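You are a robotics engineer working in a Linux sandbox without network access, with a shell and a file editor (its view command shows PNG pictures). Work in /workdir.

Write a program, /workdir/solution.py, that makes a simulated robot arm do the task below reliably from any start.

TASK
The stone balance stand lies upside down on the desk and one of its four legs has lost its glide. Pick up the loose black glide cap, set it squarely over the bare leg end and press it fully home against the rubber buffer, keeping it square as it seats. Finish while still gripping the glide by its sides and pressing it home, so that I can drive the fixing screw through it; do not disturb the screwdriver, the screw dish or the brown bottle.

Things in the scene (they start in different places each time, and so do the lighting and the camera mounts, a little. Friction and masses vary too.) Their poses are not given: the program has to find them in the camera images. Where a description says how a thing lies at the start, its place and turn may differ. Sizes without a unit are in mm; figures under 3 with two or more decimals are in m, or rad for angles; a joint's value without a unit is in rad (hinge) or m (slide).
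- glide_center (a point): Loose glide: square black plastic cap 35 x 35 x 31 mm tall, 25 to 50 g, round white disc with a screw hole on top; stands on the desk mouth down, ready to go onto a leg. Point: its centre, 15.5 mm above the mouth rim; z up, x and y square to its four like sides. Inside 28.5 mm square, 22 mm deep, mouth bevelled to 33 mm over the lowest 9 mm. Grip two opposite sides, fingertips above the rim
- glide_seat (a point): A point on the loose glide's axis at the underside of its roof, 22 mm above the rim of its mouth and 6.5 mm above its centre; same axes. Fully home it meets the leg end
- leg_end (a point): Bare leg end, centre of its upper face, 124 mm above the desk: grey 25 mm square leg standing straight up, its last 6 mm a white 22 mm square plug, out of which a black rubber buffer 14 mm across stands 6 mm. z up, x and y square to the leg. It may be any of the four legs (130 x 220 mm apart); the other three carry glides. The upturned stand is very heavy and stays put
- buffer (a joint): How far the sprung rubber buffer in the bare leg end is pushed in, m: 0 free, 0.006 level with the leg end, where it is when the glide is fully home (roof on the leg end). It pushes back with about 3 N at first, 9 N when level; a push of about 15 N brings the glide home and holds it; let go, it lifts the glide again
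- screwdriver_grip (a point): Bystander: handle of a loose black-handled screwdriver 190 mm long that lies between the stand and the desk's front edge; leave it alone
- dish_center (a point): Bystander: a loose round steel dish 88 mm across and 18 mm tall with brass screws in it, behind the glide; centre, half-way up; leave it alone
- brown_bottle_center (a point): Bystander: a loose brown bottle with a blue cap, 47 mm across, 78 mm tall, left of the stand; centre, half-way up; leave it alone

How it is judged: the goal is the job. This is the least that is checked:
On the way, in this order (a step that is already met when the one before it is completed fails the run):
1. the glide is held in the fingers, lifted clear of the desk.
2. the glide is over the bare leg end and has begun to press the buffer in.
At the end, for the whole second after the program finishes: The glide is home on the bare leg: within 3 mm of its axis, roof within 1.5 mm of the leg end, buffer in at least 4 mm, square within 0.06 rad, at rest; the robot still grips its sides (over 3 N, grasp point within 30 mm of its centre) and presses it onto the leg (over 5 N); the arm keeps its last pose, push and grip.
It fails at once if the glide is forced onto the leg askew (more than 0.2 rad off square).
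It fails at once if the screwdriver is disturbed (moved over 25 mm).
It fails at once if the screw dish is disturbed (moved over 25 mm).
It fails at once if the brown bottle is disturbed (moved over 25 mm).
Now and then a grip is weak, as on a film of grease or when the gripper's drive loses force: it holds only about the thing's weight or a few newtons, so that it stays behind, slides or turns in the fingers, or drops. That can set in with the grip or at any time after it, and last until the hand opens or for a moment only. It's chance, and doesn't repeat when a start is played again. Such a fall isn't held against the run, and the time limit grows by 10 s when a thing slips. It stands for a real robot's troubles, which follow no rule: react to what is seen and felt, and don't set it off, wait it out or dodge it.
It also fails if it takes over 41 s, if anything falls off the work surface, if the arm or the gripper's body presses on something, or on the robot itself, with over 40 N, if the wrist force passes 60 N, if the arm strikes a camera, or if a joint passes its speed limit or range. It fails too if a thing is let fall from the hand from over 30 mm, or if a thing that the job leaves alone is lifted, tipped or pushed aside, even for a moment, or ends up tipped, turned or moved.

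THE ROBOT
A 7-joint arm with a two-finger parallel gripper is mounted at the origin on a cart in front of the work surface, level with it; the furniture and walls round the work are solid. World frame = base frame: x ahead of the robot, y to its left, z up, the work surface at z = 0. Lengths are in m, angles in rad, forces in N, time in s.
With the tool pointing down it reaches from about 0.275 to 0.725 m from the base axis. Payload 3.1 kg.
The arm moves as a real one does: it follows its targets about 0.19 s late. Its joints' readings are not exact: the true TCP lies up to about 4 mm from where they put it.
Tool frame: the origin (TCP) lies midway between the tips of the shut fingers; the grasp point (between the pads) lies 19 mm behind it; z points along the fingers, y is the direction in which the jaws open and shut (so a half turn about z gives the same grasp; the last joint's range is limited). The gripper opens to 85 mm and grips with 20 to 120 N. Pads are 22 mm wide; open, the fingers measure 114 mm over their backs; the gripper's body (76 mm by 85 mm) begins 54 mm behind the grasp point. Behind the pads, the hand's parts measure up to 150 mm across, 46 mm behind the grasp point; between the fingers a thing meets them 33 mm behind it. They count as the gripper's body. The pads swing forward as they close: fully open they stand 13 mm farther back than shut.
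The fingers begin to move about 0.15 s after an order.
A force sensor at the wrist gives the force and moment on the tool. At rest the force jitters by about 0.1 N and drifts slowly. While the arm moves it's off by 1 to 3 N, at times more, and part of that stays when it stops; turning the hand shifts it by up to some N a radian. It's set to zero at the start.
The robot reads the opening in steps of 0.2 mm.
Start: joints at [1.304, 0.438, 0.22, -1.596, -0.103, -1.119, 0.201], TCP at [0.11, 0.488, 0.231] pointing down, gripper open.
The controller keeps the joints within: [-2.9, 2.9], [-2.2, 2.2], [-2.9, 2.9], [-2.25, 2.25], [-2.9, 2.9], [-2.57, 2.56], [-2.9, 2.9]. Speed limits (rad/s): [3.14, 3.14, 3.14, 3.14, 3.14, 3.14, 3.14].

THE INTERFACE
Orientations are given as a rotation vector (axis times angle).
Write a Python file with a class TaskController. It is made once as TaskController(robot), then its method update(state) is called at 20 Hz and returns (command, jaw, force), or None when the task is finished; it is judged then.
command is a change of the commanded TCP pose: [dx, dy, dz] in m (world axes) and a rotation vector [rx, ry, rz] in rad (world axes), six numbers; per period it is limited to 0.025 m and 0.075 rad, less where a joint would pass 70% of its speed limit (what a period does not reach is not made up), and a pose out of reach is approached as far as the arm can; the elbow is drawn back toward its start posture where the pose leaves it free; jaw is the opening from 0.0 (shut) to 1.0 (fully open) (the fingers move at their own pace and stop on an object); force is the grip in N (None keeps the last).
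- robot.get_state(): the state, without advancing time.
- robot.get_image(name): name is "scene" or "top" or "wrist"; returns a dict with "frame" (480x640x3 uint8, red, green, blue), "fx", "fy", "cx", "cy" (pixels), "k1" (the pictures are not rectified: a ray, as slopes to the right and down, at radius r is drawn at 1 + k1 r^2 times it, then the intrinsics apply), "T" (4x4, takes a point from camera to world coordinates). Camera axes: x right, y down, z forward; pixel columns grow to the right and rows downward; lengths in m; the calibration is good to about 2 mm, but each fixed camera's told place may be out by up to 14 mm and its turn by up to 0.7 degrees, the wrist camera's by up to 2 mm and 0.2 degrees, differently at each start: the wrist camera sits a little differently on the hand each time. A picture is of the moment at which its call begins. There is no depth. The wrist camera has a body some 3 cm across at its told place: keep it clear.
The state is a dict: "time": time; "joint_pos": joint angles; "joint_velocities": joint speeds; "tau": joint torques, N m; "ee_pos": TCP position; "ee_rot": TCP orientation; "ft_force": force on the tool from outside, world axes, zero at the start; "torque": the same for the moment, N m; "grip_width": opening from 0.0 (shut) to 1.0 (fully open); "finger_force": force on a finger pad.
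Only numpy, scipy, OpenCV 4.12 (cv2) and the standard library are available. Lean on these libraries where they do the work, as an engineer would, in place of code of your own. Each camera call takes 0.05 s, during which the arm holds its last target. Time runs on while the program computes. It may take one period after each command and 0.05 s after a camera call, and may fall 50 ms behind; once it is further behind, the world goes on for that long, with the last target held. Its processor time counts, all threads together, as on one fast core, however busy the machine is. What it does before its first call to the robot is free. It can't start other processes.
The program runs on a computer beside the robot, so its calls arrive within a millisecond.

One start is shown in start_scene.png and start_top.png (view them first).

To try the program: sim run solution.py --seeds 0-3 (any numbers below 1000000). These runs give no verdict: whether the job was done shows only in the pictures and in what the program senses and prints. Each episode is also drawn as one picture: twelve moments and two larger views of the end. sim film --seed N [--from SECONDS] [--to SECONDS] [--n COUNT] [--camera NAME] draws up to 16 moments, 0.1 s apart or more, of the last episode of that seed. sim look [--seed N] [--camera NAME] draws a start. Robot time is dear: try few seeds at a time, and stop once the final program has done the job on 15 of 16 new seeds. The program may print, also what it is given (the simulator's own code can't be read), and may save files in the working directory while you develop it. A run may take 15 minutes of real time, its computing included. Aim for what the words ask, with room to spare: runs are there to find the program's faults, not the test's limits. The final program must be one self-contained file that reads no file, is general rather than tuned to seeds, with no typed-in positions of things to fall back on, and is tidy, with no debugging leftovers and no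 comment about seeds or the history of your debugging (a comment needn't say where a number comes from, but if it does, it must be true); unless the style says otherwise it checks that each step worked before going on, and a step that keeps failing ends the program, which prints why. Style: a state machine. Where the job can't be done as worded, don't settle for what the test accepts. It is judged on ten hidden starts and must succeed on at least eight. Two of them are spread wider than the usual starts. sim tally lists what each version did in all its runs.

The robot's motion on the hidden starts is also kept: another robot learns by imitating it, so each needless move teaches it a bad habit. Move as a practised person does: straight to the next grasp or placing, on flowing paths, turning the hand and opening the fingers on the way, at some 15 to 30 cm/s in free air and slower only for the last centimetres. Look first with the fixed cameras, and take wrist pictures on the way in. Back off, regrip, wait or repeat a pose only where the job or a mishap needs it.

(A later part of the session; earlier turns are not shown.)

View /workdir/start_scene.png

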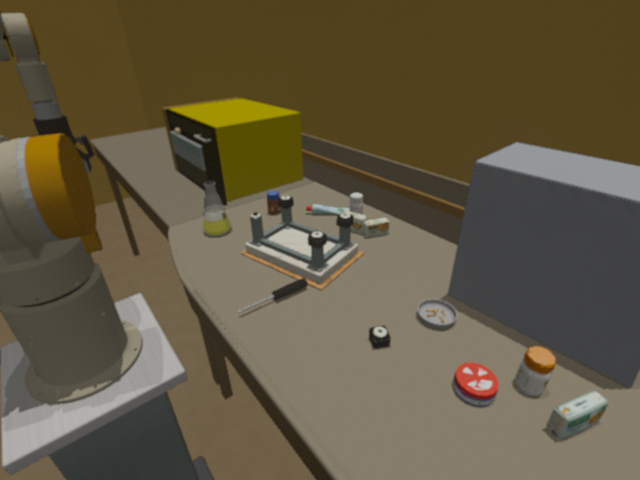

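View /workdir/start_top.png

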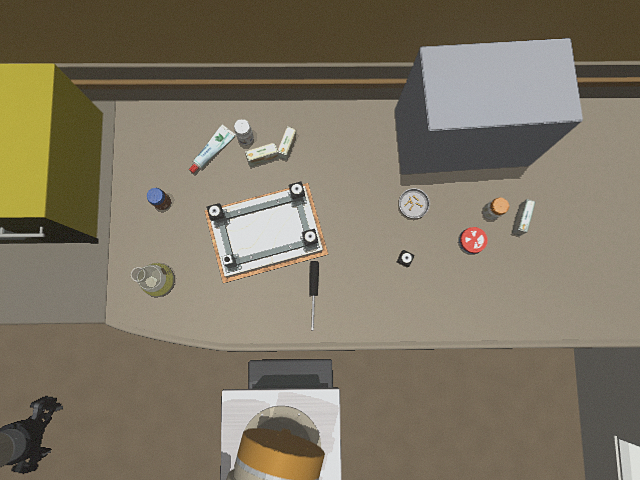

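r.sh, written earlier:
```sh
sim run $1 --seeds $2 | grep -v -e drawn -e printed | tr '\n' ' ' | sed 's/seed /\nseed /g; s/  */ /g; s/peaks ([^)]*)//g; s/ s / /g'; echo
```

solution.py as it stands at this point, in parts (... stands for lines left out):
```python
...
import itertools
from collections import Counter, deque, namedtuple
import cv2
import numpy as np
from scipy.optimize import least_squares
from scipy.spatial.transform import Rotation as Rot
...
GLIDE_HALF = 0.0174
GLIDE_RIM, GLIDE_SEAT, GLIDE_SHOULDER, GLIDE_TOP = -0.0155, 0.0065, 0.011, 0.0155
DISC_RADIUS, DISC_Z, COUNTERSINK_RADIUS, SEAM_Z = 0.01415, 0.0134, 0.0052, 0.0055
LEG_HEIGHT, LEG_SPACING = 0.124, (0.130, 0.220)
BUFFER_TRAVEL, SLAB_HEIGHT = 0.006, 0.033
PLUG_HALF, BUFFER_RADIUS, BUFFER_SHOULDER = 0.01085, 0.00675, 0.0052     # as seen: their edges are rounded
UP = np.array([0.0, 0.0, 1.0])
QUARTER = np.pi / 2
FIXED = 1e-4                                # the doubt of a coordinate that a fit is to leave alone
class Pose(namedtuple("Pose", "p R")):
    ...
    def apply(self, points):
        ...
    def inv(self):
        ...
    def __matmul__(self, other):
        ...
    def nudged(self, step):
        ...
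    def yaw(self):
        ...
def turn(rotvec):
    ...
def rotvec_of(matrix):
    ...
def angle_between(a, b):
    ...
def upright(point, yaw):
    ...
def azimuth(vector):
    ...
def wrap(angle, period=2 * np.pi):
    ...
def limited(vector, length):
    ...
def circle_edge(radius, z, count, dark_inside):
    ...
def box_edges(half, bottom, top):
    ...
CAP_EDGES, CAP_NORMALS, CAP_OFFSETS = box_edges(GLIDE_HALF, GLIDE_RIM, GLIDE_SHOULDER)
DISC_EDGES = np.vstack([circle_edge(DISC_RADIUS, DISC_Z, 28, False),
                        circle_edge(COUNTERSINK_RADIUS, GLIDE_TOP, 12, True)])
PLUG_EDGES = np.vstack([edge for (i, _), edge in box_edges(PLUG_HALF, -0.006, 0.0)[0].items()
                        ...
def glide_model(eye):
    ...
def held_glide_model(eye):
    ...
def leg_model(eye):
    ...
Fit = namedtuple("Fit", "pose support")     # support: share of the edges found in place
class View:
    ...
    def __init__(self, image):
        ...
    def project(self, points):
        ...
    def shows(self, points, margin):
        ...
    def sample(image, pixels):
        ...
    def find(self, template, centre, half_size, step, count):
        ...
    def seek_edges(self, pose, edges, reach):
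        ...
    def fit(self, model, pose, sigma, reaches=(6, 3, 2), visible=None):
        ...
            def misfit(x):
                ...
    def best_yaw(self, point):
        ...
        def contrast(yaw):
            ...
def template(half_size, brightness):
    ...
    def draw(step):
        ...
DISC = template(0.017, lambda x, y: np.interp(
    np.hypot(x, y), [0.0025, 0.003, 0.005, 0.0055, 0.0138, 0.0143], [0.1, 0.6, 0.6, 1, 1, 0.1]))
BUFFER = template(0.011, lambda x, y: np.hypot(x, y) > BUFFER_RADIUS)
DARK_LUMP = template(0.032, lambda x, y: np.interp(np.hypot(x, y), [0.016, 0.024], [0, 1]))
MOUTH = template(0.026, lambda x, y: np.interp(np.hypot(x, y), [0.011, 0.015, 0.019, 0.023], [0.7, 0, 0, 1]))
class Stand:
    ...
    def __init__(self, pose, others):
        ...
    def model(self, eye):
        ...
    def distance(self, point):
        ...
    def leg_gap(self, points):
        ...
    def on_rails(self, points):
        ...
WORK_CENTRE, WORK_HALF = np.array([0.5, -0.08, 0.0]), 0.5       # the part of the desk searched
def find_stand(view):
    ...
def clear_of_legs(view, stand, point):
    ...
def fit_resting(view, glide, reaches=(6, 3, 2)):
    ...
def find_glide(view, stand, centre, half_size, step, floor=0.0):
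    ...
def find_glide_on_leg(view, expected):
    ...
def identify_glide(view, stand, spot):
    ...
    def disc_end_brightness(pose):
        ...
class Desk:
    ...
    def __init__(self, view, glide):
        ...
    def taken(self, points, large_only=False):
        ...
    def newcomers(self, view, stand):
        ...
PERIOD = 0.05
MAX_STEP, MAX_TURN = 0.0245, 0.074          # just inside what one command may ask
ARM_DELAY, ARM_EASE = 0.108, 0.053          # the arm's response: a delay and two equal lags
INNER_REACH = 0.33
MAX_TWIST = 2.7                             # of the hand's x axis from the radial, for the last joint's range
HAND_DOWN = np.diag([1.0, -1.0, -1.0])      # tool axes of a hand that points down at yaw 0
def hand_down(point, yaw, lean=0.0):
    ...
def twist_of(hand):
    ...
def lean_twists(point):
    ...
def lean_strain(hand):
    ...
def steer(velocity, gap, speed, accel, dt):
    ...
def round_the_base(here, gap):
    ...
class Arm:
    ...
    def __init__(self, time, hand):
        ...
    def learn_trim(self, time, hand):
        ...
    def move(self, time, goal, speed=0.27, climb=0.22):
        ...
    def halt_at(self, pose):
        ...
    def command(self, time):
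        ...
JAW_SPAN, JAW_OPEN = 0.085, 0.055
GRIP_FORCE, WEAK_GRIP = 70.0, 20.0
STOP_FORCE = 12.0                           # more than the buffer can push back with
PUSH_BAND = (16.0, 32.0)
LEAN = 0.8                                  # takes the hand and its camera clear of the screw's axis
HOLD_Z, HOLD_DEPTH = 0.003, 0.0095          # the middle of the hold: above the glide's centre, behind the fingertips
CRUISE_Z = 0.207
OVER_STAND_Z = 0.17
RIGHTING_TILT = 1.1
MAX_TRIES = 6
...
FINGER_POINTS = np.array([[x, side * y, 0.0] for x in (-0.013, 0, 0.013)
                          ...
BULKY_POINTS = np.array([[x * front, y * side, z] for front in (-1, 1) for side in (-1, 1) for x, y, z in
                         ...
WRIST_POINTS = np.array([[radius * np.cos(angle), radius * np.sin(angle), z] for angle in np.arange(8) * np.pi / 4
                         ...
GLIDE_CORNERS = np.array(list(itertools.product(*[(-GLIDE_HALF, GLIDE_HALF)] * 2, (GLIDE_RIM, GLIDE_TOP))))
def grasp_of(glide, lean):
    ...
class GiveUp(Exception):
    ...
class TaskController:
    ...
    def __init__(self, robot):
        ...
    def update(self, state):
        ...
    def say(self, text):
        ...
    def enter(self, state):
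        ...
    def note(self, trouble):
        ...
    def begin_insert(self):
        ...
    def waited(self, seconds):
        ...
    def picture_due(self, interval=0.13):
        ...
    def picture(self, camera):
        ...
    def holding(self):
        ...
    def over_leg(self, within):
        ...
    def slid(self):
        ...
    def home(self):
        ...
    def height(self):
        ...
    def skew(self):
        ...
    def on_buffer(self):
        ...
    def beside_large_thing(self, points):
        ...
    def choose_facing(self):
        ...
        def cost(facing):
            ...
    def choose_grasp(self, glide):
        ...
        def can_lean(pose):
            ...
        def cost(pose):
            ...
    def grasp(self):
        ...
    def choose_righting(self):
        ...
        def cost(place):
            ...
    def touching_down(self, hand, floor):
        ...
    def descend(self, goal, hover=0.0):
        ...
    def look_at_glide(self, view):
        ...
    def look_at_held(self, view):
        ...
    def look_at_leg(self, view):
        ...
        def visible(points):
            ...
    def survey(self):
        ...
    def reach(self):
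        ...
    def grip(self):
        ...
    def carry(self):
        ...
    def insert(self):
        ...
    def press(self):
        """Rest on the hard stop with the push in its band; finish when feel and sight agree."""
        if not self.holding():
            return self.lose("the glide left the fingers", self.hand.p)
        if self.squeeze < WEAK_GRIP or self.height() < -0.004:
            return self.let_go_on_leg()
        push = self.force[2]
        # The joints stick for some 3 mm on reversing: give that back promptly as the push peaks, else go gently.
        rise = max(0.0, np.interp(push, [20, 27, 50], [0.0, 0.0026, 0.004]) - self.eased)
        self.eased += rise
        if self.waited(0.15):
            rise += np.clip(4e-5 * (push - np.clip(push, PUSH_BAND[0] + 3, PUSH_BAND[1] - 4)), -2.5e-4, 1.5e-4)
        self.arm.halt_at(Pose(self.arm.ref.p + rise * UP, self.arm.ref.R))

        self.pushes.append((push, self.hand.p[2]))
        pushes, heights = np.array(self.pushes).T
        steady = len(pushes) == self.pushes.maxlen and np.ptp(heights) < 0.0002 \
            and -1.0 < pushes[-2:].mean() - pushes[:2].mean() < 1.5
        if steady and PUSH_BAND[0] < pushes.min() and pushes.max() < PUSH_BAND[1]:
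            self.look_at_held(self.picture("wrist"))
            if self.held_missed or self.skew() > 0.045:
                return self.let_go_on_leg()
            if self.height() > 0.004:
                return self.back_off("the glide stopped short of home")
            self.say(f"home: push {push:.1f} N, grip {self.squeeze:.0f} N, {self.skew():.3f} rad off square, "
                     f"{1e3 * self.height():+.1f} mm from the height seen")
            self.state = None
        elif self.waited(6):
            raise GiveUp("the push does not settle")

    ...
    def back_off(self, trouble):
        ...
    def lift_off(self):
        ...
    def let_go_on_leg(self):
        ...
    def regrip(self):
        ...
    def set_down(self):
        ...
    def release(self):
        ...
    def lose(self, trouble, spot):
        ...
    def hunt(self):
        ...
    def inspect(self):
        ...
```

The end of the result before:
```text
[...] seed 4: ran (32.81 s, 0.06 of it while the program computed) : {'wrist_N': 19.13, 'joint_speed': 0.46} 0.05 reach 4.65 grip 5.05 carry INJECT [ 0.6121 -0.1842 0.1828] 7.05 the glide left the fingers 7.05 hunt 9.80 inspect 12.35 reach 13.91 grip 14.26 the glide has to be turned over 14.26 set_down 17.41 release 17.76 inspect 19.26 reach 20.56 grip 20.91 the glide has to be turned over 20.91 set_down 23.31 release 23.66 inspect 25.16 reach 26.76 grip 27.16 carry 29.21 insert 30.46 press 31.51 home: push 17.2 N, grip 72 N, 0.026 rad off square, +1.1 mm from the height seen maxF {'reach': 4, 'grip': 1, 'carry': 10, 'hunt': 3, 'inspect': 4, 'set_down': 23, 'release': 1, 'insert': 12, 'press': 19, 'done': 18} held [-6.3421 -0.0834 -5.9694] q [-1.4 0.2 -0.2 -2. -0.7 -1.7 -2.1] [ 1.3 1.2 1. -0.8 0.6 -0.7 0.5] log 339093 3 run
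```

```bash
cd /workdir && cat solution.py > runh.py; cat >> runh.py <<'E'

_H=TaskController
class TaskController(_H):
    done=None
    def say(s,t):
        if t.startswith(('home','stop','the ')): super().say(t)
    def update(s,st):
        if s.done is None:
            o=super().update(st)
            if o is not None: return o
            s.done=[]
        s.done.append((st['ft_force'][2]-s.force_zero[2],st['ee_pos'][2]*1e3))
        if len(s.done)<26: return np.zeros(6),0.0,None
        d=np.array(s.done); print('lean',s.lean,'hold',d[::5,0].round(1),'dz %.2f'%np.ptp(d[:,1]))
        v=s.picture('wrist'); m=lambda eye: np.vstack([DISC_EDGES+np.r_[l-GLIDE_SEAT*UP,0,0,0] for l in s.stand.others])
        f=v.fit(m,s.stand.pose,[.003,.003,.003,FIXED,FIXED,.003]); s.hand=Pose(np.array(st['ee_pos']),turn(st['ee_rot'])); s.look_at_held(v)
        print('vs other glides',((f.pose@s.facing).inv()@s.hand@s.held).p.round(4)*1e3,round(f.support,2))
E
sh r.sh runh.py 300-304; awk 'length>120{print FNR": "length}' solution.py; sed -n '/^PERIOD/,/^class Arm/p;/^JAW_SPAN/,/def choose_righting/p;/def survey/,/def press/p;/def regrip/,/def set_down/p' solution.py
```

```text

seed 300: ran (13.55 s) : {'wrist_N': 20.85, 'joint_speed': 0.41} 8.40 the grip gave way on the leg 10.95 home: push 18.8 N, grip 73 N, 0.019 rad off square, -0.3 mm from the height seen lean 0.8 hold [18.8 19.3 19.3 19.7 19.8 20. ] dz 0.01 vs other glides [-0.5 -3.2 0.1] 0.94 
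seed 301: ran (12.7 s) : {'wrist_N': 23.9, 'joint_speed': 0.43} 10.10 home: push 22.1 N, grip 73 N, 0.020 rad off square, -0.1 mm from the height seen lean 0.8 hold [22.1 20.1 18.1 16.2 14.2 12.7] dz 0.09 vs other glides [-1.5 0.8 -0. ] 1.0 
seed 302: ran (15.0 s) : {'wrist_N': 22.09, 'joint_speed': 0.32} 12.40 home: push 17.4 N, grip 72 N, 0.020 rad off square, -0.8 mm from the height seen lean 0.8 hold [17.4 19.1 19.7 20.3 20.8 21. ] dz 0.02 vs other glides [-0.2 -0.5 -0.1] 0.72 
seed 303: ran (12.95 s) : {'wrist_N': 22.07, 'joint_speed': 0.41} 10.35 home: push 19.0 N, grip 72 N, 0.017 rad off square, +0.1 mm from the height seen lean 0.8 hold [19. 19.5 20.1 20.1 20.1 19.1] dz 0.01 vs other glides [ 1.3 0.2 -0.1] 0.88 
seed 304: ran (16.45 s) : {'wrist_N': 22.86, 'joint_speed': 0.32} 13.85 home: push 19.6 N, grip 72 N, 0.014 rad off square, -0.7 mm from the height seen lean 0.8 hold [19.6 20.9 19.4 18.9 18.4 18.1] dz 0.01 vs other glides [-1.5 -0.1 -0.9] 0.94 5 run 
PERIOD = 0.05
MAX_STEP, MAX_TURN = 0.0245, 0.074          # just inside what one command may ask
ARM_DELAY, ARM_EASE = 0.108, 0.053          # the arm's response: a delay and two equal lags
INNER_REACH = 0.33
MAX_TWIST = 2.7                             # of the hand's x axis from the radial, for the last joint's range
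HAND_DOWN = np.diag([1.0, -1.0, -1.0])      # tool axes of a hand that points down at yaw 0


def hand_down(point, yaw, lean=0.0):
    """The hand pointing down, or leaning back from its x axis so that the camera is on top."""
    return upright(point, yaw) @ Pose(np.zeros(3), turn([0, -lean, 0]) @ HAND_DOWN)


def twist_of(hand):
    return wrap(hand.yaw - azimuth(hand.p))


def lean_twists(point):
    """The range of twist in which a leaning hand at this point neither folds nor straightens the elbow."""
    radius = np.linalg.norm(point[:2])
    return (np.interp(radius, [0.4, 0.52, 0.68], [1.3, 0.95, 0.75]) - 1.5 * min(point[2], 0.12),
            np.interp(radius, [0.5, 0.72], [2.45, 1.5]))


def lean_strain(hand):
    """How far a leaning hand's twist is outside its range."""
    (least, most), twist = lean_twists(hand.p), twist_of(hand)
    if twist < 0:                           # the arm's offsets and the wrist's range favour the other side
        least, most = least + 0.2, min(most, 2.1)
    return max(0.0, least - abs(twist), abs(twist) - most)


def steer(velocity, gap, speed, accel, dt):
    """The next velocity on the way to closing a gap, within a speed and an acceleration."""
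    distance, ease = np.linalg.norm(gap), 0.06 * accel
    wanted = min(speed, np.sqrt(1.4 * accel * distance + ease ** 2) - ease)
    return velocity + limited(gap * wanted / (distance + 1e-12) - velocity, accel * dt)


def round_the_base(here, gap):
    """Bend a level move that would pass too close to the robot's base."""
    radius = np.linalg.norm(here)
    keep_out = min(INNER_REACH, radius, np.linalg.norm(here + gap))
    bearing = wrap(azimuth(gap) - azimuth(-here))
    tangent = np.arcsin(keep_out / radius)
    if abs(bearing) >= tangent or gap @ gap <= radius ** 2 - keep_out ** 2:
        return gap
    return turn(UP * (np.copysign(tangent, bearing) - bearing))[:2, :2] @ gap


class Arm:
JAW_SPAN, JAW_OPEN = 0.085, 0.055
GRIP_FORCE, WEAK_GRIP = 70.0, 20.0
STOP_FORCE = 12.0                           # more than the buffer can push back with
PUSH_BAND = (16.0, 32.0)
LEAN = 0.8                                  # takes the hand and its camera clear of the screw's axis
HOLD_Z, HOLD_DEPTH = 0.003, 0.0095          # the middle of the hold: above the glide's centre, behind the fingertips
CRUISE_Z = 0.207
OVER_STAND_Z = 0.17
RIGHTING_TILT = 1.1
MAX_TRIES = 6

# Points on the outside of the open hand, in the tool frame: fingers; knuckles, body and camera.
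FINGER_POINTS = np.array([[x, side * y, 0.0] for x in (-0.013, 0, 0.013)
                          for y in (0.034, 0.042, 0.05) for side in (-1, 1)])
BULKY_POINTS = np.array([[x * front, y * side, z] for front in (-1, 1) for side in (-1, 1) for x, y, z in
                         ((0.014, 0.05, -0.03), (0.019, 0.07, -0.06), (0.019, 0.045, -0.06), (0.038, 0.025, -0.073))]
                        + [[0.08, -0.012, -0.12], [0.11, -0.012, -0.12]])
WRIST_POINTS = np.array([[radius * np.cos(angle), radius * np.sin(angle), z] for angle in np.arange(8) * np.pi / 4
                         for radius, z in ((0.045, -0.12), (0.055, -0.2), (0.08, -0.28), (0.13, -0.36))])
GLIDE_CORNERS = np.array(list(itertools.product(*[(-GLIDE_HALF, GLIDE_HALF)] * 2, (GLIDE_RIM, GLIDE_TOP))))


def grasp_of(glide, lean):
    """The hand that grips a resting glide across its y axis."""
    hand = hand_down(glide.p + HOLD_Z * UP, azimuth(glide.R[:, 1]) - QUARTER, lean)
    return Pose(hand.apply(HOLD_DEPTH * UP), hand.R)


class GiveUp(Exception):
    """The job cannot go on; the message says why."""


class TaskController:
    """survey -> reach -> grip -> carry -> insert -> press; the other states mend mishaps."""

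    def __init__(self, robot):
        cv2.setNumThreads(1)
        cv2.matchTemplate(np.ones((400, 400), np.float32), DISC(0.0025), cv2.TM_CCOEFF_NORMED)  # first call is slow
        self.robot = robot
        self.time = self.hand = self.force = self.width = self.squeeze = self.elbow_drift = None    # as last sensed
        self.arm = self.stand = self.desk = None
        self.state, self.entered, self.last_picture = self.survey, 0.0, 0.0
        self.tries = Counter()
        self.jaw = JAW_SPAN
        self.force_zero = np.zeros(3)
        self.glide = self.origin = None     # the resting glide, its y axis the one to grip across; where it was taken
        self.lean = 0.0                     # of the hand in the present grasp
        self.held = self.gripped = None     # the glide in the tool frame: now, and when last sure of the grip
        self.facing = None                  # the glide, when home, in the leg end's frame
        self.glide_seen = self.leg_seen = self.held_missed = 0
        self.on_leg = self.aloft = False
        self.yielded = np.zeros(3)          # how far the hand has given way to the bevel
        self.pushes, self.eased = deque(maxlen=7), 0.0
        self.rest = self.spot = None        # the hand's pose to set the glide down; where to look for it
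        self.lost_at, self.spots_tried, self.misses = None, [], 0

    def update(self, state):
        self.time = state["time"]
        self.hand = Pose(np.array(state["ee_pos"]), turn(state["ee_rot"]))
        self.force = np.array(state["ft_force"]) - self.force_zero
        self.width, self.squeeze = state["grip_width"] * JAW_SPAN, state["finger_force"]
        self.elbow_drift = abs(state["joint_velocities"][2])
        self.arm = self.arm or Arm(self.time, self.hand)
        touching = self.state == self.press or self.state == self.insert and self.height() < 0.01
        if not touching and np.linalg.norm(self.force) < 6:
            self.arm.learn_trim(self.time, self.hand)
            self.force_zero += 0.04 * self.force        # it shifts as the hand turns
        try:
            self.state()
        except GiveUp as reason:
            self.say(f"stopped: {reason}")
            return None
        if self.state is None:
            return None
        return self.arm.command(self.time), self.jaw / JAW_SPAN, GRIP_FORCE

    # ------------------------------------------------------------ helpers

    def say(self, text):
        print(f"{self.time:5.2f} s  {text}")

    def enter(self, state):
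        self.state, self.entered = state, self.time
        self.say(state.__name__)

    def note(self, trouble):
        self.tries[trouble] += 1
        if self.tries[trouble] >= MAX_TRIES:
            raise GiveUp(f"{trouble}, {MAX_TRIES} times")
        self.say(trouble)

    def begin_insert(self):
        self.gripped, self.yielded = self.held, np.zeros(3)
        self.enter(self.insert)

    def waited(self, seconds):
        return self.time - self.entered > seconds

    def picture_due(self, interval=0.13):
        return self.time - self.last_picture > interval

    def picture(self, camera):
        view = View(self.robot.get_image(camera))
        self.time = self.last_picture = self.time + PERIOD
        return view

    def holding(self):
        return abs(self.width - 2 * GLIDE_HALF) < 0.004

    def over_leg(self, within):
        return np.linalg.norm((self.hand.p - self.stand.pose.p)[:2]) < within

    def slid(self):
        """How far the glide has slid (m) and turned (rad) in the fingers."""
        return np.linalg.norm(self.held.p - self.gripped.p), angle_between(self.held, self.gripped)

    def home(self):
        """The hand's pose with the glide home on the leg; a tilt within the noise is left alone."""
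        meant = hand_down(np.zeros(3), 0.0, self.lean).R
        tilt = rotvec_of(meant @ self.held.R)[1]
        held = Pose(self.held.p, meant.T @ turn([0, tilt if abs(tilt) > 0.033 else 0, 0]))
        return self.stand.pose @ self.facing @ held.inv()

    def height(self):
        return self.hand.p[2] - self.home().p[2]

    def skew(self):
        return angle_between(self.hand @ self.held, self.stand.pose @ self.facing)

    def on_buffer(self):
        """The pose of a glide that sits loose on the leg."""
        return Pose(BUFFER_TRAVEL * UP, np.eye(3)) @ self.stand.pose @ self.facing

    def beside_large_thing(self, points):
        beside_stand = np.array([self.stand.distance(point) > 0.07 for point in points])
        return (self.desk.taken(points, large_only=True) * beside_stand * (points[:, 0] > INNER_REACH)).max() > 0.5

    def choose_facing(self):
        """The quarter turn on the leg at which the arm can best lean the hand."""
        def cost(facing):
            hand = grasp_of(self.stand.pose @ facing, LEAN)
            out_of_reach = max(0.0, abs(twist_of(hand)) - lean_twists(hand.p)[1] - 0.05)
            return (lean_strain(hand) + 5 * out_of_reach + 0.07 * (twist_of(hand) < 0)
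                    + self.beside_large_thing(hand.apply(WRIST_POINTS)))
        return min((upright(-GLIDE_SEAT * UP, k * QUARTER) for k in range(4)), key=cost)

    def choose_grasp(self, glide):
        """Choose the pair of sides, and take them leaning if the arm can and the desk has room."""
        options = [glide @ upright(np.zeros(3), k * QUARTER) for k in range(4)]
        options = [pose for pose in options if abs(pose.R[2, 1]) < 0.5]
        final = grasp_of(self.on_buffer(), LEAN)

        def can_lean(pose):
            hand = grasp_of(pose, LEAN)
            points = hand.apply(np.vstack([FINGER_POINTS, BULKY_POINTS, WRIST_POINTS]))
            low = points[points[:, 2] < 0.07]
            return (lean_strain(hand) < 0.1 and twist_of(hand) > 0 and not self.desk.taken(low).any()
                    and self.stand.leg_gap(points) > 0.025 and not self.beside_large_thing(points))

        def cost(pose):
            hand = grasp_of(pose, 0.0)
            fingers, bulk = hand.apply(FINGER_POINTS), hand.apply(BULKY_POINTS)
            blocked = self.stand.on_rails(fingers) if self.stand.distance(pose.p) < 0.005 else self.desk.taken(fingers)
            near = np.linalg.norm(pose.p - self.hand.p) < 0.2
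            turning = abs(twist_of(hand) - twist_of(self.hand if near else final))
            return (15 * blocked.mean() + 2 * self.beside_large_thing(bulk)
                    + 200 * max(0.0, 0.02 - self.stand.leg_gap(bulk))
                    + turning - 3 * pose.R[:, 2] @ hand.R[:, 0]         # a lying glide's disc toward the camera
                    + 100 * (abs(twist_of(hand)) > MAX_TWIST))

        leaning = [pose for pose in options if glide.R[2, 2] > 0.5 and twist_of(final) > 0 and can_lean(pose)]
        self.glide, self.lean = (leaning[0], LEAN) if leaning else (min(options, key=cost), 0.0)
        if glide.R[2, 2] < -0.5 and self.stand.distance(glide.p) > 0.15 and 0.42 < np.linalg.norm(glide.p[:2]) < 0.66:
            self.lean = -0.3                # mouth up, it rolls back unless tipped further than the hand can lean
        if self.stand.leg_gap(self.grasp().apply(BULKY_POINTS)) < 0.002 or np.linalg.norm(glide.p[:2]) > 0.76:
            raise GiveUp("the glide lies where the hand cannot take it")

    def grasp(self):
        return grasp_of(self.glide, self.lean)

    def choose_righting(self):
    def survey(self):
        view = self.picture("top")
        self.stand = find_stand(view)
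        glide = self.stand and find_glide(view, self.stand, WORK_CENTRE, WORK_HALF, 0.0025)
        if glide is None:
            return self.note("the top camera does not show the stand and the glide")
        self.desk = Desk(view, glide)
        self.facing = self.choose_facing()
        self.choose_grasp(glide)
        self.enter(self.reach)

    def reach(self):
        """Sweep over the stand and down round the glide, sighting it on the way in."""
        away = np.linalg.norm((self.glide.p - self.hand.p)[:2])
        if away < 0.16 and not self.on_leg and self.hand.p[2] > self.glide.p[2] + 0.02 and self.picture_due():
            self.look_at_glide(self.picture("wrist"))
        if away < 0.35:
            self.jaw = JAW_OPEN
        grasp, sighted = self.grasp(), self.glide_seen >= 2
        lean = min(self.lean, np.interp(lean_strain(self.arm.ref), [0.15, 0.7], [LEAN, 0.0]))
        if not sighted:                     # leaning fully would hide the glide behind the hand
            lean = min(lean, np.interp(away, [0.12, 0.33], [0.35, 0.0]))
        self.descend(hand_down(grasp.p, grasp.yaw, lean), hover=0.0 if sighted else 0.07)
        gap = self.hand.p - grasp.p
        if np.linalg.norm(self.force) > 12:
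            self.lose("the hand met something on the way to the glide", self.glide.p)
        elif np.linalg.norm(gap[:2]) < 0.003 and gap[2] < 0.005:
            self.enter(self.grip)
        elif self.waited(8):
            self.lose("the hand did not get to the glide", self.glide.p)

    def grip(self):
        """Close; the hand eases up as the pads arrive, since they swing forward onto the glide."""
        self.jaw = 0.0
        grasp = self.grasp()
        self.arm.move(self.time, Pose(grasp.apply(-0.003 * UP * self.waited(0.12)), grasp.R), climb=0.08)
        if not (self.holding() and self.squeeze > 10 or self.waited(0.8)):
            return
        if not self.holding():
            return self.lose("the fingers missed the glide", self.glide.p)
        self.held = Pose((self.hand.inv() @ self.glide).p * [1, 0, 1], grasp.R.T @ self.glide.R)
        if self.glide.R[2, 2] < 0.5:
            self.note("the glide has to be turned over")
            self.rest = self.choose_righting()
            return self.enter(self.set_down)
        self.look_at_held(self.picture("wrist"))
        self.gripped = self.held
        if self.on_leg:
            square = not self.held_missed and self.skew() < 0.08 and self.leg_seen >= 2
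            return self.begin_insert() if square else self.back_off("the glide does not sit square")
        if self.origin is None:             # the arm's height error, as seen at the desk, holds at the leg too
            self.stand.pose.p[2] = LEG_HEIGHT + np.clip(self.glide.p[2] + GLIDE_RIM, -0.005, 0.005)
        self.origin, self.aloft = self.glide, False
        self.enter(self.carry)

    def carry(self):
        """Arch up and over to just above the leg end, watching the glide and then the leg."""
        start = grasp_of(self.origin, self.lean)
        near_start = np.linalg.norm((self.hand.p - start.p)[:2]) < 0.04
        if not self.holding():
            return self.lose("the glide left the fingers", self.hand.p if near_start or self.over_leg(0.004) else None)
        if self.picture_due(0.13 if near_start or self.over_leg(0.22) or self.held_missed else 0.42):
            view = self.picture("wrist")
            self.look_at_held(view)
            if self.height() > 0.04 and self.over_leg(0.25):
                self.look_at_leg(view)
        slide, tilt = self.slid()
        weak = self.waited(0.1) and self.squeeze < WEAK_GRIP or slide > 0.003 or tilt > 0.1
        if weak and near_start or self.held_missed > 2 or slide > 0.012 or tilt > 0.35:
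            self.note("the grip gave way")
            self.rest = self.touching_down(start, self.origin.p[2] + GLIDE_RIM)
            return self.enter(self.set_down)

        home, ref = self.home(), self.arm.ref
        lifted = ref.p[2] - start.p[2]
        self.aloft = self.aloft or ref.p[2] > home.p[2] + 0.04
        room = max(0.0, self.stand.distance(start.p) - 0.11)
        leash = min(room, np.interp(lifted, [0.008, 0.04, 0.12], [0.0, 0.03, 0.1]))     # level travel while low
        miss = np.linalg.norm((home.p - ref.p)[:2]) + 0.03 * angle_between(home, ref)
        goal = home.p + UP * (0.07 if self.lean else 0.097)
        if self.leg_seen >= 2:
            goal[2] = min(goal[2], home.p[2] + np.interp(miss, [0.002, 0.02], [0.03, 0.1]))
        else:                               # head for where the leg end shows past the glide
            goal -= upright(np.zeros(3), home.yaw).R[:, 0] * (0.08 if self.lean else 0.005)
            goal *= np.r_[[min(1.0, 0.74 / np.linalg.norm(goal[:2]))] * 2, 1.0]
        if not self.aloft:
            goal[:2] = start.p[:2] + limited((goal - start.p)[:2], leash)
        early = twist_of(home) + azimuth(home.p) - azimuth(ref.p) - lean_twists(ref.p)[1] - lean_strain(home)
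        aim = turn(-UP * max(0.0, early)) @ home.R if self.lean else home.R     # turn no sooner than the arm can reach
        self.arm.move(self.time, Pose(goal, aim if leash > 0.02 or self.aloft else ref.R))
        lined_up = miss < 0.0012 and np.linalg.norm((home.p - self.hand.p)[:2]) < 0.003
        if self.leg_seen >= 2 and lined_up and ref.p[2] < home.p[2] + 0.05:
            self.begin_insert()
        elif self.waited(9):
            raise GiveUp("the wrist camera does not show the bare leg" if self.leg_seen < 2
                         else "the hand does not get over the bare leg")

    def insert(self):
        """Lower the mouth over the leg end, giving way to the bevel, and push the buffer in."""
        if not self.holding():
            return self.lose("the glide left the fingers", self.hand.p)
        push, sideways = self.force[2], self.force[:2]
        if self.picture_due() and push < 5:
            self.look_at_held(self.picture("wrist"))
        home, ref, height = self.home(), self.arm.ref, self.height()
        if height > 0.027:                  # still in the air
            self.force_zero += 0.4 * self.force
        elif height > 0.006 and np.linalg.norm(sideways) > 3:
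            self.yielded[:2] += limited(sideways * 6e-5, 0.0005)

        askew = self.skew() > 0.12
        if height > 0.01 and (askew or push > STOP_FORCE):
            return self.back_off("the glide does not go on square")
        if height < 0.009 and not self.lean:        # the leg has the glide: take it again, clear of the screw
            self.arm.halt_at(Pose(np.r_[ref.p[:2], home.p[2] + BUFFER_TRAVEL], ref.R))
            return self.enter(self.regrip)
        sinking = (self.gripped.inv() @ self.held).p[2] > 0.003 or height < -0.004
        if height < 0.01 and (sinking or askew or self.squeeze < WEAK_GRIP and height < 0.006):
            return self.let_go_on_leg()
        if push > STOP_FORCE:
            # Take back what the arm has yet to follow; more while the elbow drifts, which drives the push up.
            self.eased = np.interp(self.elbow_drift, [0.014, 0.028], [0.0, 0.003])
            self.arm.halt_at(Pose(ref.p + (0.001 + self.eased) * UP, ref.R))
            self.pushes.clear()
            return self.enter(self.press)
        if self.waited(5):
            return self.back_off("the glide met no stop")
        climb = np.interp(ref.p[2] - home.p[2], [0.002, 0.007, 0.028, 0.05], [0.007, 0.035, 0.05, 0.15])
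        self.arm.move(self.time, Pose(home.p + self.yielded - 0.012 * UP, home.R), climb=climb)

    def press(self):
    def regrip(self):
        """The leg and its buffer carry the glide: open, and take it afresh."""
        self.jaw = JAW_OPEN
        self.on_leg, self.lean = True, LEAN
        if self.width > 2 * GLIDE_HALF + 0.006:
            self.glide = self.on_buffer()
            grasp = self.grasp()
            self.arm.move(self.time, grasp, climb=0.08)
            if angle_between(self.hand, grasp) < 0.25 and self.picture_due():
                fit = self.picture("wrist").fit(glide_model, self.glide, [0.003] * 3 + [0.01, 0.01, 0.03])
                if fit.support > 0.6:       # the arm's error changes with its pose
                    self.stand.pose = Pose(self.stand.pose.p + 0.6 * (fit.pose.p - self.glide.p), self.stand.pose.R)
            if np.linalg.norm(self.hand.p - grasp.p) < 0.003 and angle_between(self.hand, grasp) < 0.02:
                return self.enter(self.grip)
        if self.waited(4):
            raise GiveUp("the hand cannot take the glide afresh")

    def set_down(self):
```

```bash
cd /workdir && cat > k9.py <<'E'
import pickle,sys,numpy as np,glob,os
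np.set_printoptions(precision=1,suppress=True,linewidth=250)
for f in sorted(glob.glob('d/e*.pk'),key=os.path.getmtime)[-int(sys.argv[1]):]:
    n=f[3:9]; log,_=pickle.load(open(f'd/r{n}.pkl','rb')); ex=pickle.load(open(f,'rb'))
    I=[i for i,l in enumerate(log) if l[1] in('press','done')]
    if not I or log[-1][1]!='done': continue
    I=list(range(I[0]-4,I[-1]+1,2)); print(n,'drift %.3f'%log[I[2]][0]['joint_velocities'][2])
    print('  F',np.array([ex[i][8][2] for i in I])); print('  z',np.array([log[i][2][2]-log[I[2]][2][2] for i in I])*1e3)
E
python3 k9.py 16
```

```text
345380 drift 0.005
  F [ 7.2  8.5 13.7 18.9 17.6 18. ]
  z [ 0.  -0.7  0.   0.  -0.1 -0.1]
316025 drift -0.034
  F [ 7.7  8.3 13.2 17.  16.2 15.8 14.5 15.  15.3 15.9 17.  16.9 17.2]
  z [-3.  -3.7  0.   0.  -0.2 -0.5 -0.8 -1.1 -1.4 -1.7 -1.9 -2.  -2.2]
340884 drift -0.055
  F [ 6.8  7.5 15.8 23.6 14.4  9.5  8.1  8.1  7.9  8.  10.3 18.  24.6 27.7 29.  29.2 28.5]
  z [-3.  -3.7  0.   0.  -0.2 -0.7 -1.2 -1.7 -2.2 -2.7 -3.2 -3.5 -3.5 -3.5 -3.4 -3.3 -3.3]
318666 drift -0.006
  F [ 7.1  7.9 13.3 19.7 20.4 22.1 23.8 25.2 25.3 25.6]
  z [ 0.  -0.7  0.   0.   0.2  0.8  1.4  1.9  2.   2.1]
329136 drift -0.003
  F [ 7.6  8.1 14.4 18.3 18.4 19.2 19.8]
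  z [ 0.  -0.7  0.   0.  -0.  -0.  -0. ]
320045 drift -0.015
  F [ 6.3  8.  13.3 22.4 24.9 25.5 25.2]
  z [-0.3 -1.   0.   0.6  1.5  2.   2. ]
307279 drift -0.052
  F [ 7.5  7.8 12.4 17.4 16.9 14.2 13.1 13.6 14.1 15.1 15.9 16.5 17.1 17.5]
  z [-3.  -3.7  0.   0.  -0.2 -0.5 -1.  -1.4 -1.8 -2.1 -2.4 -2.6 -2.8 -2.9]
334802 drift 0.004
  F [ 7.6  8.1 13.1 17.1 17.  16.9 16.8]
  z [ 0.  -0.7  0.   0.  -0.2 -0.3 -0.5]
329244 drift 0.017
  F [ 7.3  8.  12.  16.8 20.5 19.7 21. ]
  z [-0.5 -1.2  0.   0.   0.   0.   0. ]
335262 drift 0.014
  F [ 7.8  8.3 15.2 21.8 29.5 35.4 24.4 17.4 15.3 15.6 17.7 19.8 20.9 21.4 21.4]
  z [-0.  -0.7  0.   0.6  2.7  3.4  3.5  3.4  3.2  2.9  2.7  2.7  2.7  2.7  2.7]
320268 drift -0.053
  F [ 6.9  8.2 12.5 17.2 16.  13.1 12.7 13.5 14.8 15.7 16.8 17.5 17.9]
  z [-3.  -3.7  0.   0.  -0.1 -0.5 -1.  -1.5 -1.9 -2.2 -2.3 -2.5 -2.6]
342867 drift -0.089
  F [ 7.3  7.8 14.2 20.9 18.9 15.7 14.7 14.7 15.2 16.  16.7 17.4 17.5]
  z [-3.  -3.7  0.   0.  -0.  -0.2 -0.6 -0.9 -1.2 -1.5 -1.7 -1.8 -1.9]
339093 drift -0.033
  F [ 7.3  8.2 15.4 17.6 15.6 14.2 15.1 15.  15.6 16.4 16.3 17.  17.2]
  z [-3.  -3.7  0.   0.  -0.1 -0.5 -0.8 -1.1 -1.4 -1.6 -1.8 -2.  -2.1]
328547 drift -0.064
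  F [ 7.3  7.9 14.2 21.7 14.2 10.3  9.1  9.1 10.1 10.6 12.1 15.6 21.6 25.  26.5 26.7 27. ]
  z [-3.  -3.7  0.   0.  -0.2 -0.7 -1.2 -1.7 -2.2 -2.7 -3.2 -3.6 -3.6 -3.6 -3.6 -3.6 -3.6]
```

```bash
cd /workdir && python3 - <<'E'
s=open('solution.py').read()
def rep(a,b):
    global s
    assert s.count(a)==1,(s.count(a),a)
    s=s.replace(a,b)
rep('''            # Take back what the arm has yet to follow; more while the elbow drifts, which drives the push up.
            self.eased = np.interp(self.elbow_drift, [0.014, 0.028], [0.0, 0.003])
            self.arm.halt_at(Pose(ref.p + (0.001 + self.eased) * UP, ref.R))
            self.pushes.clear()
''','''            self.arm.halt_at(Pose(ref.p + 0.001 * UP, ref.R))           # take back what the arm has yet to follow
            self.pushes.clear()
            self.eased = 0.0
''')
rep('''        self.elbow_drift = abs(state["joint_velocities"][2])
''','')
rep("self.squeeze = self.elbow_drift = None    # as last","self.squeeze = None     # as last")
rep("PUSH_BAND = (16.0, 32.0)","PUSH_BAND = (19.0, 34.0)")
rep("np.interp(push, [20, 27, 50], [0.0, 0.0026, 0.004])","np.interp(push, [24, 31, 50], [0.0, 0.0026, 0.004])")
rep('''        self.eased += rise
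''','''        self.eased += rise
        if rise > 0.0002:                   # the push has yet to answer this
            self.pushes.clear()
''')
open('solution.py','w').write(s)
h=open('runh.py').read(); h=h[h.index('\n_H=TaskController'):h.index("        v=s.picture('wrist')")]
h=h.replace("            s.done=[]","            s.done=[]; print(np.array(s.tr[::2]).round())").replace("            if o is not None: return o","            if s.state==s.press: s.tr=s.tr+[s.force[2]]\n            if o is not None: return o").replace("done=None","done=None; tr=[]")
open('hold.py','w').write(h)
n=open('runn.py').read(); open('neg.py','w').write(n[n.index('\n_N=TaskController'):])
E
cat solution.py hold.py > runh.py; cat runh.py neg.py > runn.py; sh r.sh runh.py 5,125,137,301,300,2; sh r.sh runn.py 1
```

```text

seed 5: ran (12.7 s) : {'wrist_N': 26.63, 'joint_speed': 0.36} 10.15 home: push 21.7 N, grip 72 N, 0.022 rad off square, -0.0 mm from the height seen [14. 20. 21. 22. 23. 25. 24. 23. 23. 22.] lean 0.8 hold [21.7 20.8 20.2 19.6 18.9 18.7] dz 0.04 
seed 125: ran (13.9 s) : {'wrist_N': 33.88, 'joint_speed': 0.37} 11.35 home: push 29.2 N, grip 74 N, 0.017 rad off square, +0.0 mm from the height seen [22. 31. 21. 15. 11. 9. 8. 8. 15. 23. 29. 31. 32.] lean 0.8 hold [29.2 26.1 25.8 26. 26.1 26.1] dz 0.04 
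seed 137: ran (13.05 s) : {'wrist_N': 27.18, 'joint_speed': 0.39} 10.50 home: push 20.3 N, grip 72 N, 0.020 rad off square, -0.5 mm from the height seen [13. 19. 19. 20. 21. 22. 23. 27. 25. 23. 23. 22. 21. 21. 20.] lean 0.8 hold [20.3 19.9 19.2 18.7 20.2 20.3] dz 0.02 
seed 301: ran (14.85 s) : {'wrist_N': 29.32, 'joint_speed': 0.43} 12.30 home: push 23.5 N, grip 73 N, 0.020 rad off square, -0.2 mm from the height seen [13. 20. 18. 16. 15. 23. 28. 24. 23. 23. 22. 21. 20. 19. 19. 18. 17. 24. 28. 29. 28. 27. 26. 26. 25. 24. 24. 23. 22. 21. 21. 20.] lean 0.8 hold [23.5 26.4 26.4 26.4 26.5 26.4] dz 0.01 
seed 300: ran (12.7 s) : {'wrist_N': 26.28, 'joint_speed': 0.41} 10.15 home: push 25.5 N, grip 74 N, 0.017 rad off square, +0.4 mm from the height seen [15. 19. 19. 18. 19. 19. 19. 23. 25. 26. 26.] lean 0.8 hold [25.5 25.9 25.7 25.4 25.8 26.1] dz 0.01 
seed 2: ran (17.2 s) : {'wrist_N': 27.58, 'joint_speed': 0.42} 5.40 the grip gave way 14.65 home: push 21.3 N, grip 73 N, 0.015 rad off square, -0.7 mm from the height seen [14. 20. 20. 21.] lean 0.8 hold [21.3 22.9 24.1 25. 26.8 27. ] dz 0.03 6 run 

seed 1: ran (16.75 s) : {'wrist_N': 41.18, 'joint_speed': 0.45} 14.20 home: push 26.1 N, grip 74 N, 0.009 rad off square, -0.3 mm from the height seen [13. 20. 27. 34. 32. 20. 16. 16. 19. 23. 25. 26. 26.] lean 0.8 hold [26.1 26.4 26.3 26.3 26.2 26.3] dz 0.01 1 run
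```

```bash
cd /workdir && python3 - <<'E'
s=open('solution.py').read()
def rep(a,b):
    global s
    assert s.count(a)==1,(s.count(a),a)
    s=s.replace(a,b)
rep("            goal *= np.r_[[min(1.0, 0.74 / np.linalg.norm(goal[:2]))] * 2, 1.0]\n","            goal[:2] = limited(goal[:2], OUTER_REACH)\n")
rep("INNER_REACH = 0.33\n","INNER_REACH, OUTER_REACH = 0.33, 0.74\n")
rep("CRUISE_Z = 0.207\nOVER_STAND_Z = 0.17\n","CRUISE_Z, OVER_STAND_Z = 0.207, 0.17\n")
rep('''    """survey -> reach -> grip -> carry -> insert -> press; the other states mend mishaps."""
''','''    """survey -> reach -> grip -> carry -> insert -> press; the other states mend mishaps.

    Where the hand cannot lean at the desk it takes the glide from above, and leans once
    the glide is on the leg: insert -> regrip -> grip -> insert.
    """
''')
rep("in the tool frame: fingers; knuckles, body and camera.","in the tool frame: fingers; knuckles, body and camera; wrist.")
rep('''"""The leg and its buffer carry the glide: open, and take it afresh."""''','''"""The leg and its buffer carry the glide: open, and take it afresh, leaning."""''')
rep('''    def beside_large_thing(self, points):
''','''    def beside_large_thing(self, points):
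        """Whether any of the points is over something large on the desk, other than the stand."""
''')
rep('''    def choose_righting(self):''','''    def choose_righting(self):''')
g='''    def grasp(self):
        return grasp_of(self.glide, self.lean)

'''
rep(g,''); rep('    def home(self):',g+'    def home(self):')
open('solution.py','w').write(s)
E
python3 -m py_compile solution.py; awk 'length>120{print FNR": "length}' solution.py; grep -n "TIP_DEPTH\|elbow_drift\|seed" solution.py; sh r.sh solution.py 400-407
```

```text

seed 400: ran (14.8 s) : {'wrist_N': 29.23, 'joint_speed': 0.29} 0.05 reach 4.85 grip 5.25 carry 7.90 insert 8.70 regrip 10.80 grip 11.20 insert 12.40 press 13.50 home: push 24.4 N, grip 74 N, 0.006 rad off square, -0.5 mm from the height seen 
seed 401: ran (11.1 s) : {'wrist_N': 23.52, 'joint_speed': 0.33} 0.05 reach 5.00 grip 5.40 carry 8.00 insert 9.30 press 9.80 home: push 23.8 N, grip 74 N, 0.014 rad off square, +0.3 mm from the height seen 
seed 402: ran (11.21 s, 0.06 of it while the program computed) : {'wrist_N': 26.15, 'joint_speed': 0.42} 0.05 reach 4.81 grip 5.21 carry 7.76 insert 9.06 press 9.91 home: push 23.6 N, grip 72 N, 0.016 rad off square, +0.4 mm from the height seen 
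seed 403: ran (12.25 s) : {'wrist_N': 26.2, 'joint_speed': 0.28} 0.05 reach 5.30 grip 5.70 carry 8.30 insert 9.65 press 10.95 home: push 21.0 N, grip 72 N, 0.016 rad off square, +0.1 mm from the height seen 
seed 404: ran (11.46 s, 0.06 of it while the program computed) : {'wrist_N': 24.79, 'joint_speed': 0.4} 0.05 reach 4.96 grip 5.36 carry 8.26 insert 9.66 press 10.16 home: push 22.4 N, grip 72 N, 0.024 rad off square, -0.2 mm from the height seen 
seed 405: ran (12.55 s, 0.05 of it while the program computed) : {'wrist_N': 24.65, 'joint_speed': 0.43} 0.05 reach 5.70 grip 6.10 carry 9.15 insert 10.50 press 11.25 home: push 22.7 N, grip 73 N, 0.019 rad off square, +1.2 mm from the height seen 
seed 406: ran (11.45 s) : {'wrist_N': 23.96, 'joint_speed': 0.42} 0.05 reach 4.95 grip 5.35 carry 8.20 insert 9.50 press 10.15 home: push 23.7 N, grip 73 N, 0.021 rad off square, +0.4 mm from the height seen 
seed 407: ran (13.9 s) : {'wrist_N': 23.59, 'joint_speed': 0.36} 0.05 reach 4.50 grip 4.90 carry 7.85 insert 8.70 regrip 10.55 grip 10.95 insert 12.15 press 12.60 home: push 22.0 N, grip 72 N, 0.008 rad off square, -0.4 mm from the height seen 8 run
```

```bash
cd /workdir && sh r.sh solution.py 408-415; sim tally | tail -14; python3 - <<'E'
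import cv2,glob,numpy as np
T=[]
for s in range(400,416):
    im=cv2.imread(glob.glob(f'/workdir/pics/film_*_{s}.png')[0]); T.append(np.hstack([cv2.resize(im[675:,:600],(280,210),interpolation=cv2.INTER_AREA),cv2.resize(im[770:1000,760:1000],(220,210))]))
cv2.imwrite('/workdir/pics/a.png',np.vstack([np.hstack(T[i:i+4]) for i in range(0,16,4)]))
E
```

View /workdir/pics/a.png

```text

seed 408: ran (14.8 s) : {'wrist_N': 27.76, 'joint_speed': 0.39} 0.05 reach 4.80 grip 5.20 carry 7.90 insert 8.70 regrip 10.60 grip 11.00 insert 11.95 press 13.50 home: push 20.5 N, grip 75 N, 0.012 rad off square, -0.6 mm from the height seen 
seed 409: ran (11.7 s) : {'wrist_N': 26.72, 'joint_speed': 0.46} 0.05 reach 4.45 grip 4.85 carry 7.80 insert 9.30 press 10.40 home: push 25.1 N, grip 73 N, 0.014 rad off square, +0.0 mm from the height seen 
seed 410: ran (15.0 s) : {'wrist_N': 35.4, 'joint_speed': 0.3} 0.05 reach 4.45 grip 4.85 carry 7.65 insert 8.45 regrip 10.30 grip 10.70 insert 12.35 press 13.70 home: push 27.6 N, grip 74 N, 0.004 rad off square, -0.6 mm from the height seen 
seed 411: ran (11.0 s, 0.05 of it while the program computed) : {'wrist_N': 23.36, 'joint_speed': 0.38} 0.05 reach 5.10 grip 5.50 carry 7.95 insert 9.10 press 9.70 home: push 23.2 N, grip 73 N, 0.024 rad off square, +1.7 mm from the height seen 
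seed 412: ran (13.6 s) : {'wrist_N': 28.12, 'joint_speed': 0.48} 0.05 reach 4.85 grip 5.25 carry 8.10 insert 9.40 the grip gave way on the leg 9.40 regrip 10.05 grip 10.45 insert 11.50 press 12.30 home: push 22.9 N, grip 74 N, 0.014 rad off square, -0.6 mm from the height seen 
seed 413: ran (12.75 s) : {'wrist_N': 27.83, 'joint_speed': 0.48} 0.05 reach 5.20 grip 5.60 carry 8.70 insert 10.00 press 11.45 home: push 27.3 N, grip 73 N, 0.019 rad off square, +0.2 mm from the height seen 
seed 414: ran (11.7 s) : {'wrist_N': 28.55, 'joint_speed': 0.49} 0.05 reach 4.85 grip 5.25 carry 7.55 insert 8.80 press 10.40 home: push 26.9 N, grip 73 N, 0.016 rad off square, +0.9 mm from the height seen 
seed 415: ran (14.7 s) : {'wrist_N': 32.32, 'joint_speed': 0.3} 0.05 reach 4.50 grip 4.90 carry 7.90 insert 8.70 regrip 10.55 grip 10.95 insert 12.15 press 13.40 home: push 30.4 N, grip 74 N, 0.006 rad off square, -0.1 mm from the height seen 8 run 
versions 1-18: 133 runs
version 19, run.py: 4 runs, on seeds 16,101,119,137; peak wrist force 41 N, highest fall 0 mm, largest shift of a thing to be left alone 0 mm
version 20, solution.py: 16 runs, on seeds 200-215; peak wrist force 39 N, highest fall 2 mm, largest shift of a thing to be left alone 0 mm
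version 21, run.py: 3 runs, on seeds 3-4,10; peak wrist force 28 N, highest fall 1 mm, largest shift of a thing to be left alone 0 mm
version 22, run.py: 4 runs, on seeds 0-1,4-5; peak wrist force 22 N, highest fall 1 mm, largest shift of a thing to be left alone 0 mm
version 23, run.py: 6 runs, on seeds 109,119,125,129,136-137; peak wrist force 31 N, highest fall 1 mm, largest shift of a thing to be left alone 0 mm
version 24, runn.py: 2 runs, on seeds 1,10; peak wrist force 40 N, highest fall 0 mm, largest shift of a thing to be left alone 0 mm
version 25, runi.py: 3 runs, on seeds 3,6,8; peak wrist force 24 N, highest fall 132 mm, largest shift of a thing to be left alone 0 mm
version 26, runi.py: 3 runs, on seeds 2-4; peak wrist force 28 N, highest fall 145 mm, largest shift of a thing to be left alone 0 mm
version 27, runh.py: 5 runs, on seeds 300-304; peak wrist force 24 N, highest fall 3 mm, largest shift of a thing to be left alone 0 mm
version 28, runh.py: 6 runs, on seeds 2,5,125,137,300-301; peak wrist force 34 N, highest fall 0 mm, largest shift of a thing to be left alone 0 mm
version 29, runn.py: 1 runs, on seeds 1; peak wrist force 41 N, highest fall 0 mm, largest shift of a thing to be left alone 0 mm
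version 30, solution.py as it stands: 16 runs, on seeds 400-415; peak wrist force 35 N, highest fall 1 mm, largest shift of a thing to be left alone 0 mm
```

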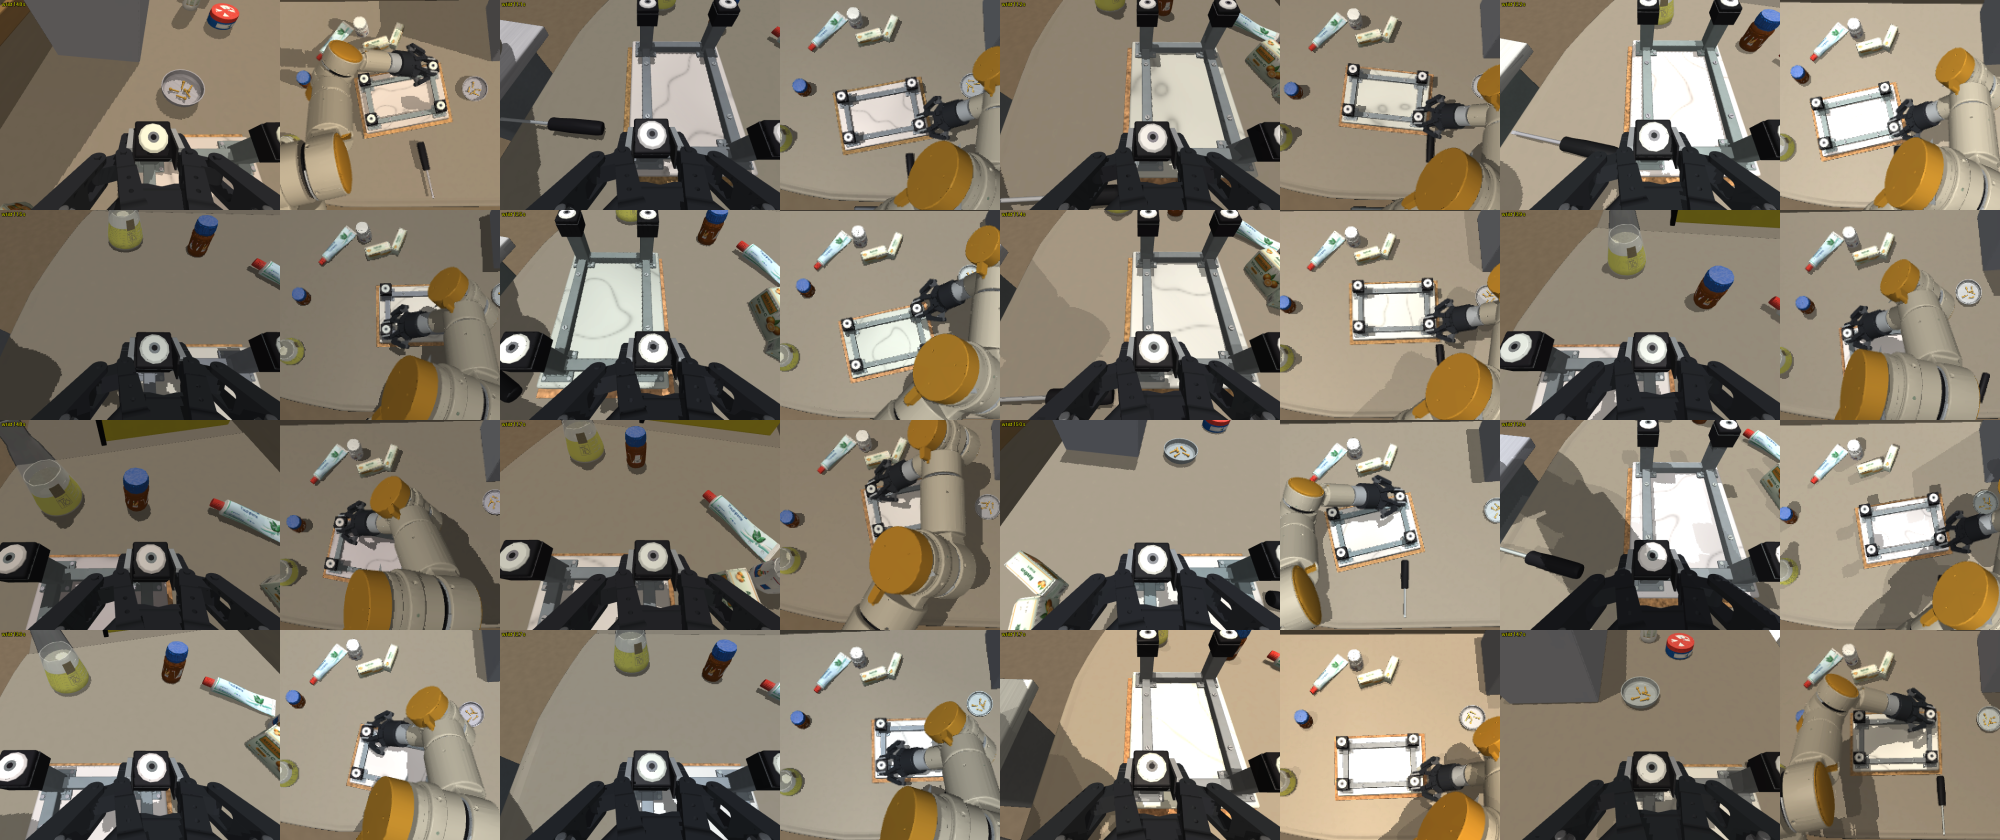

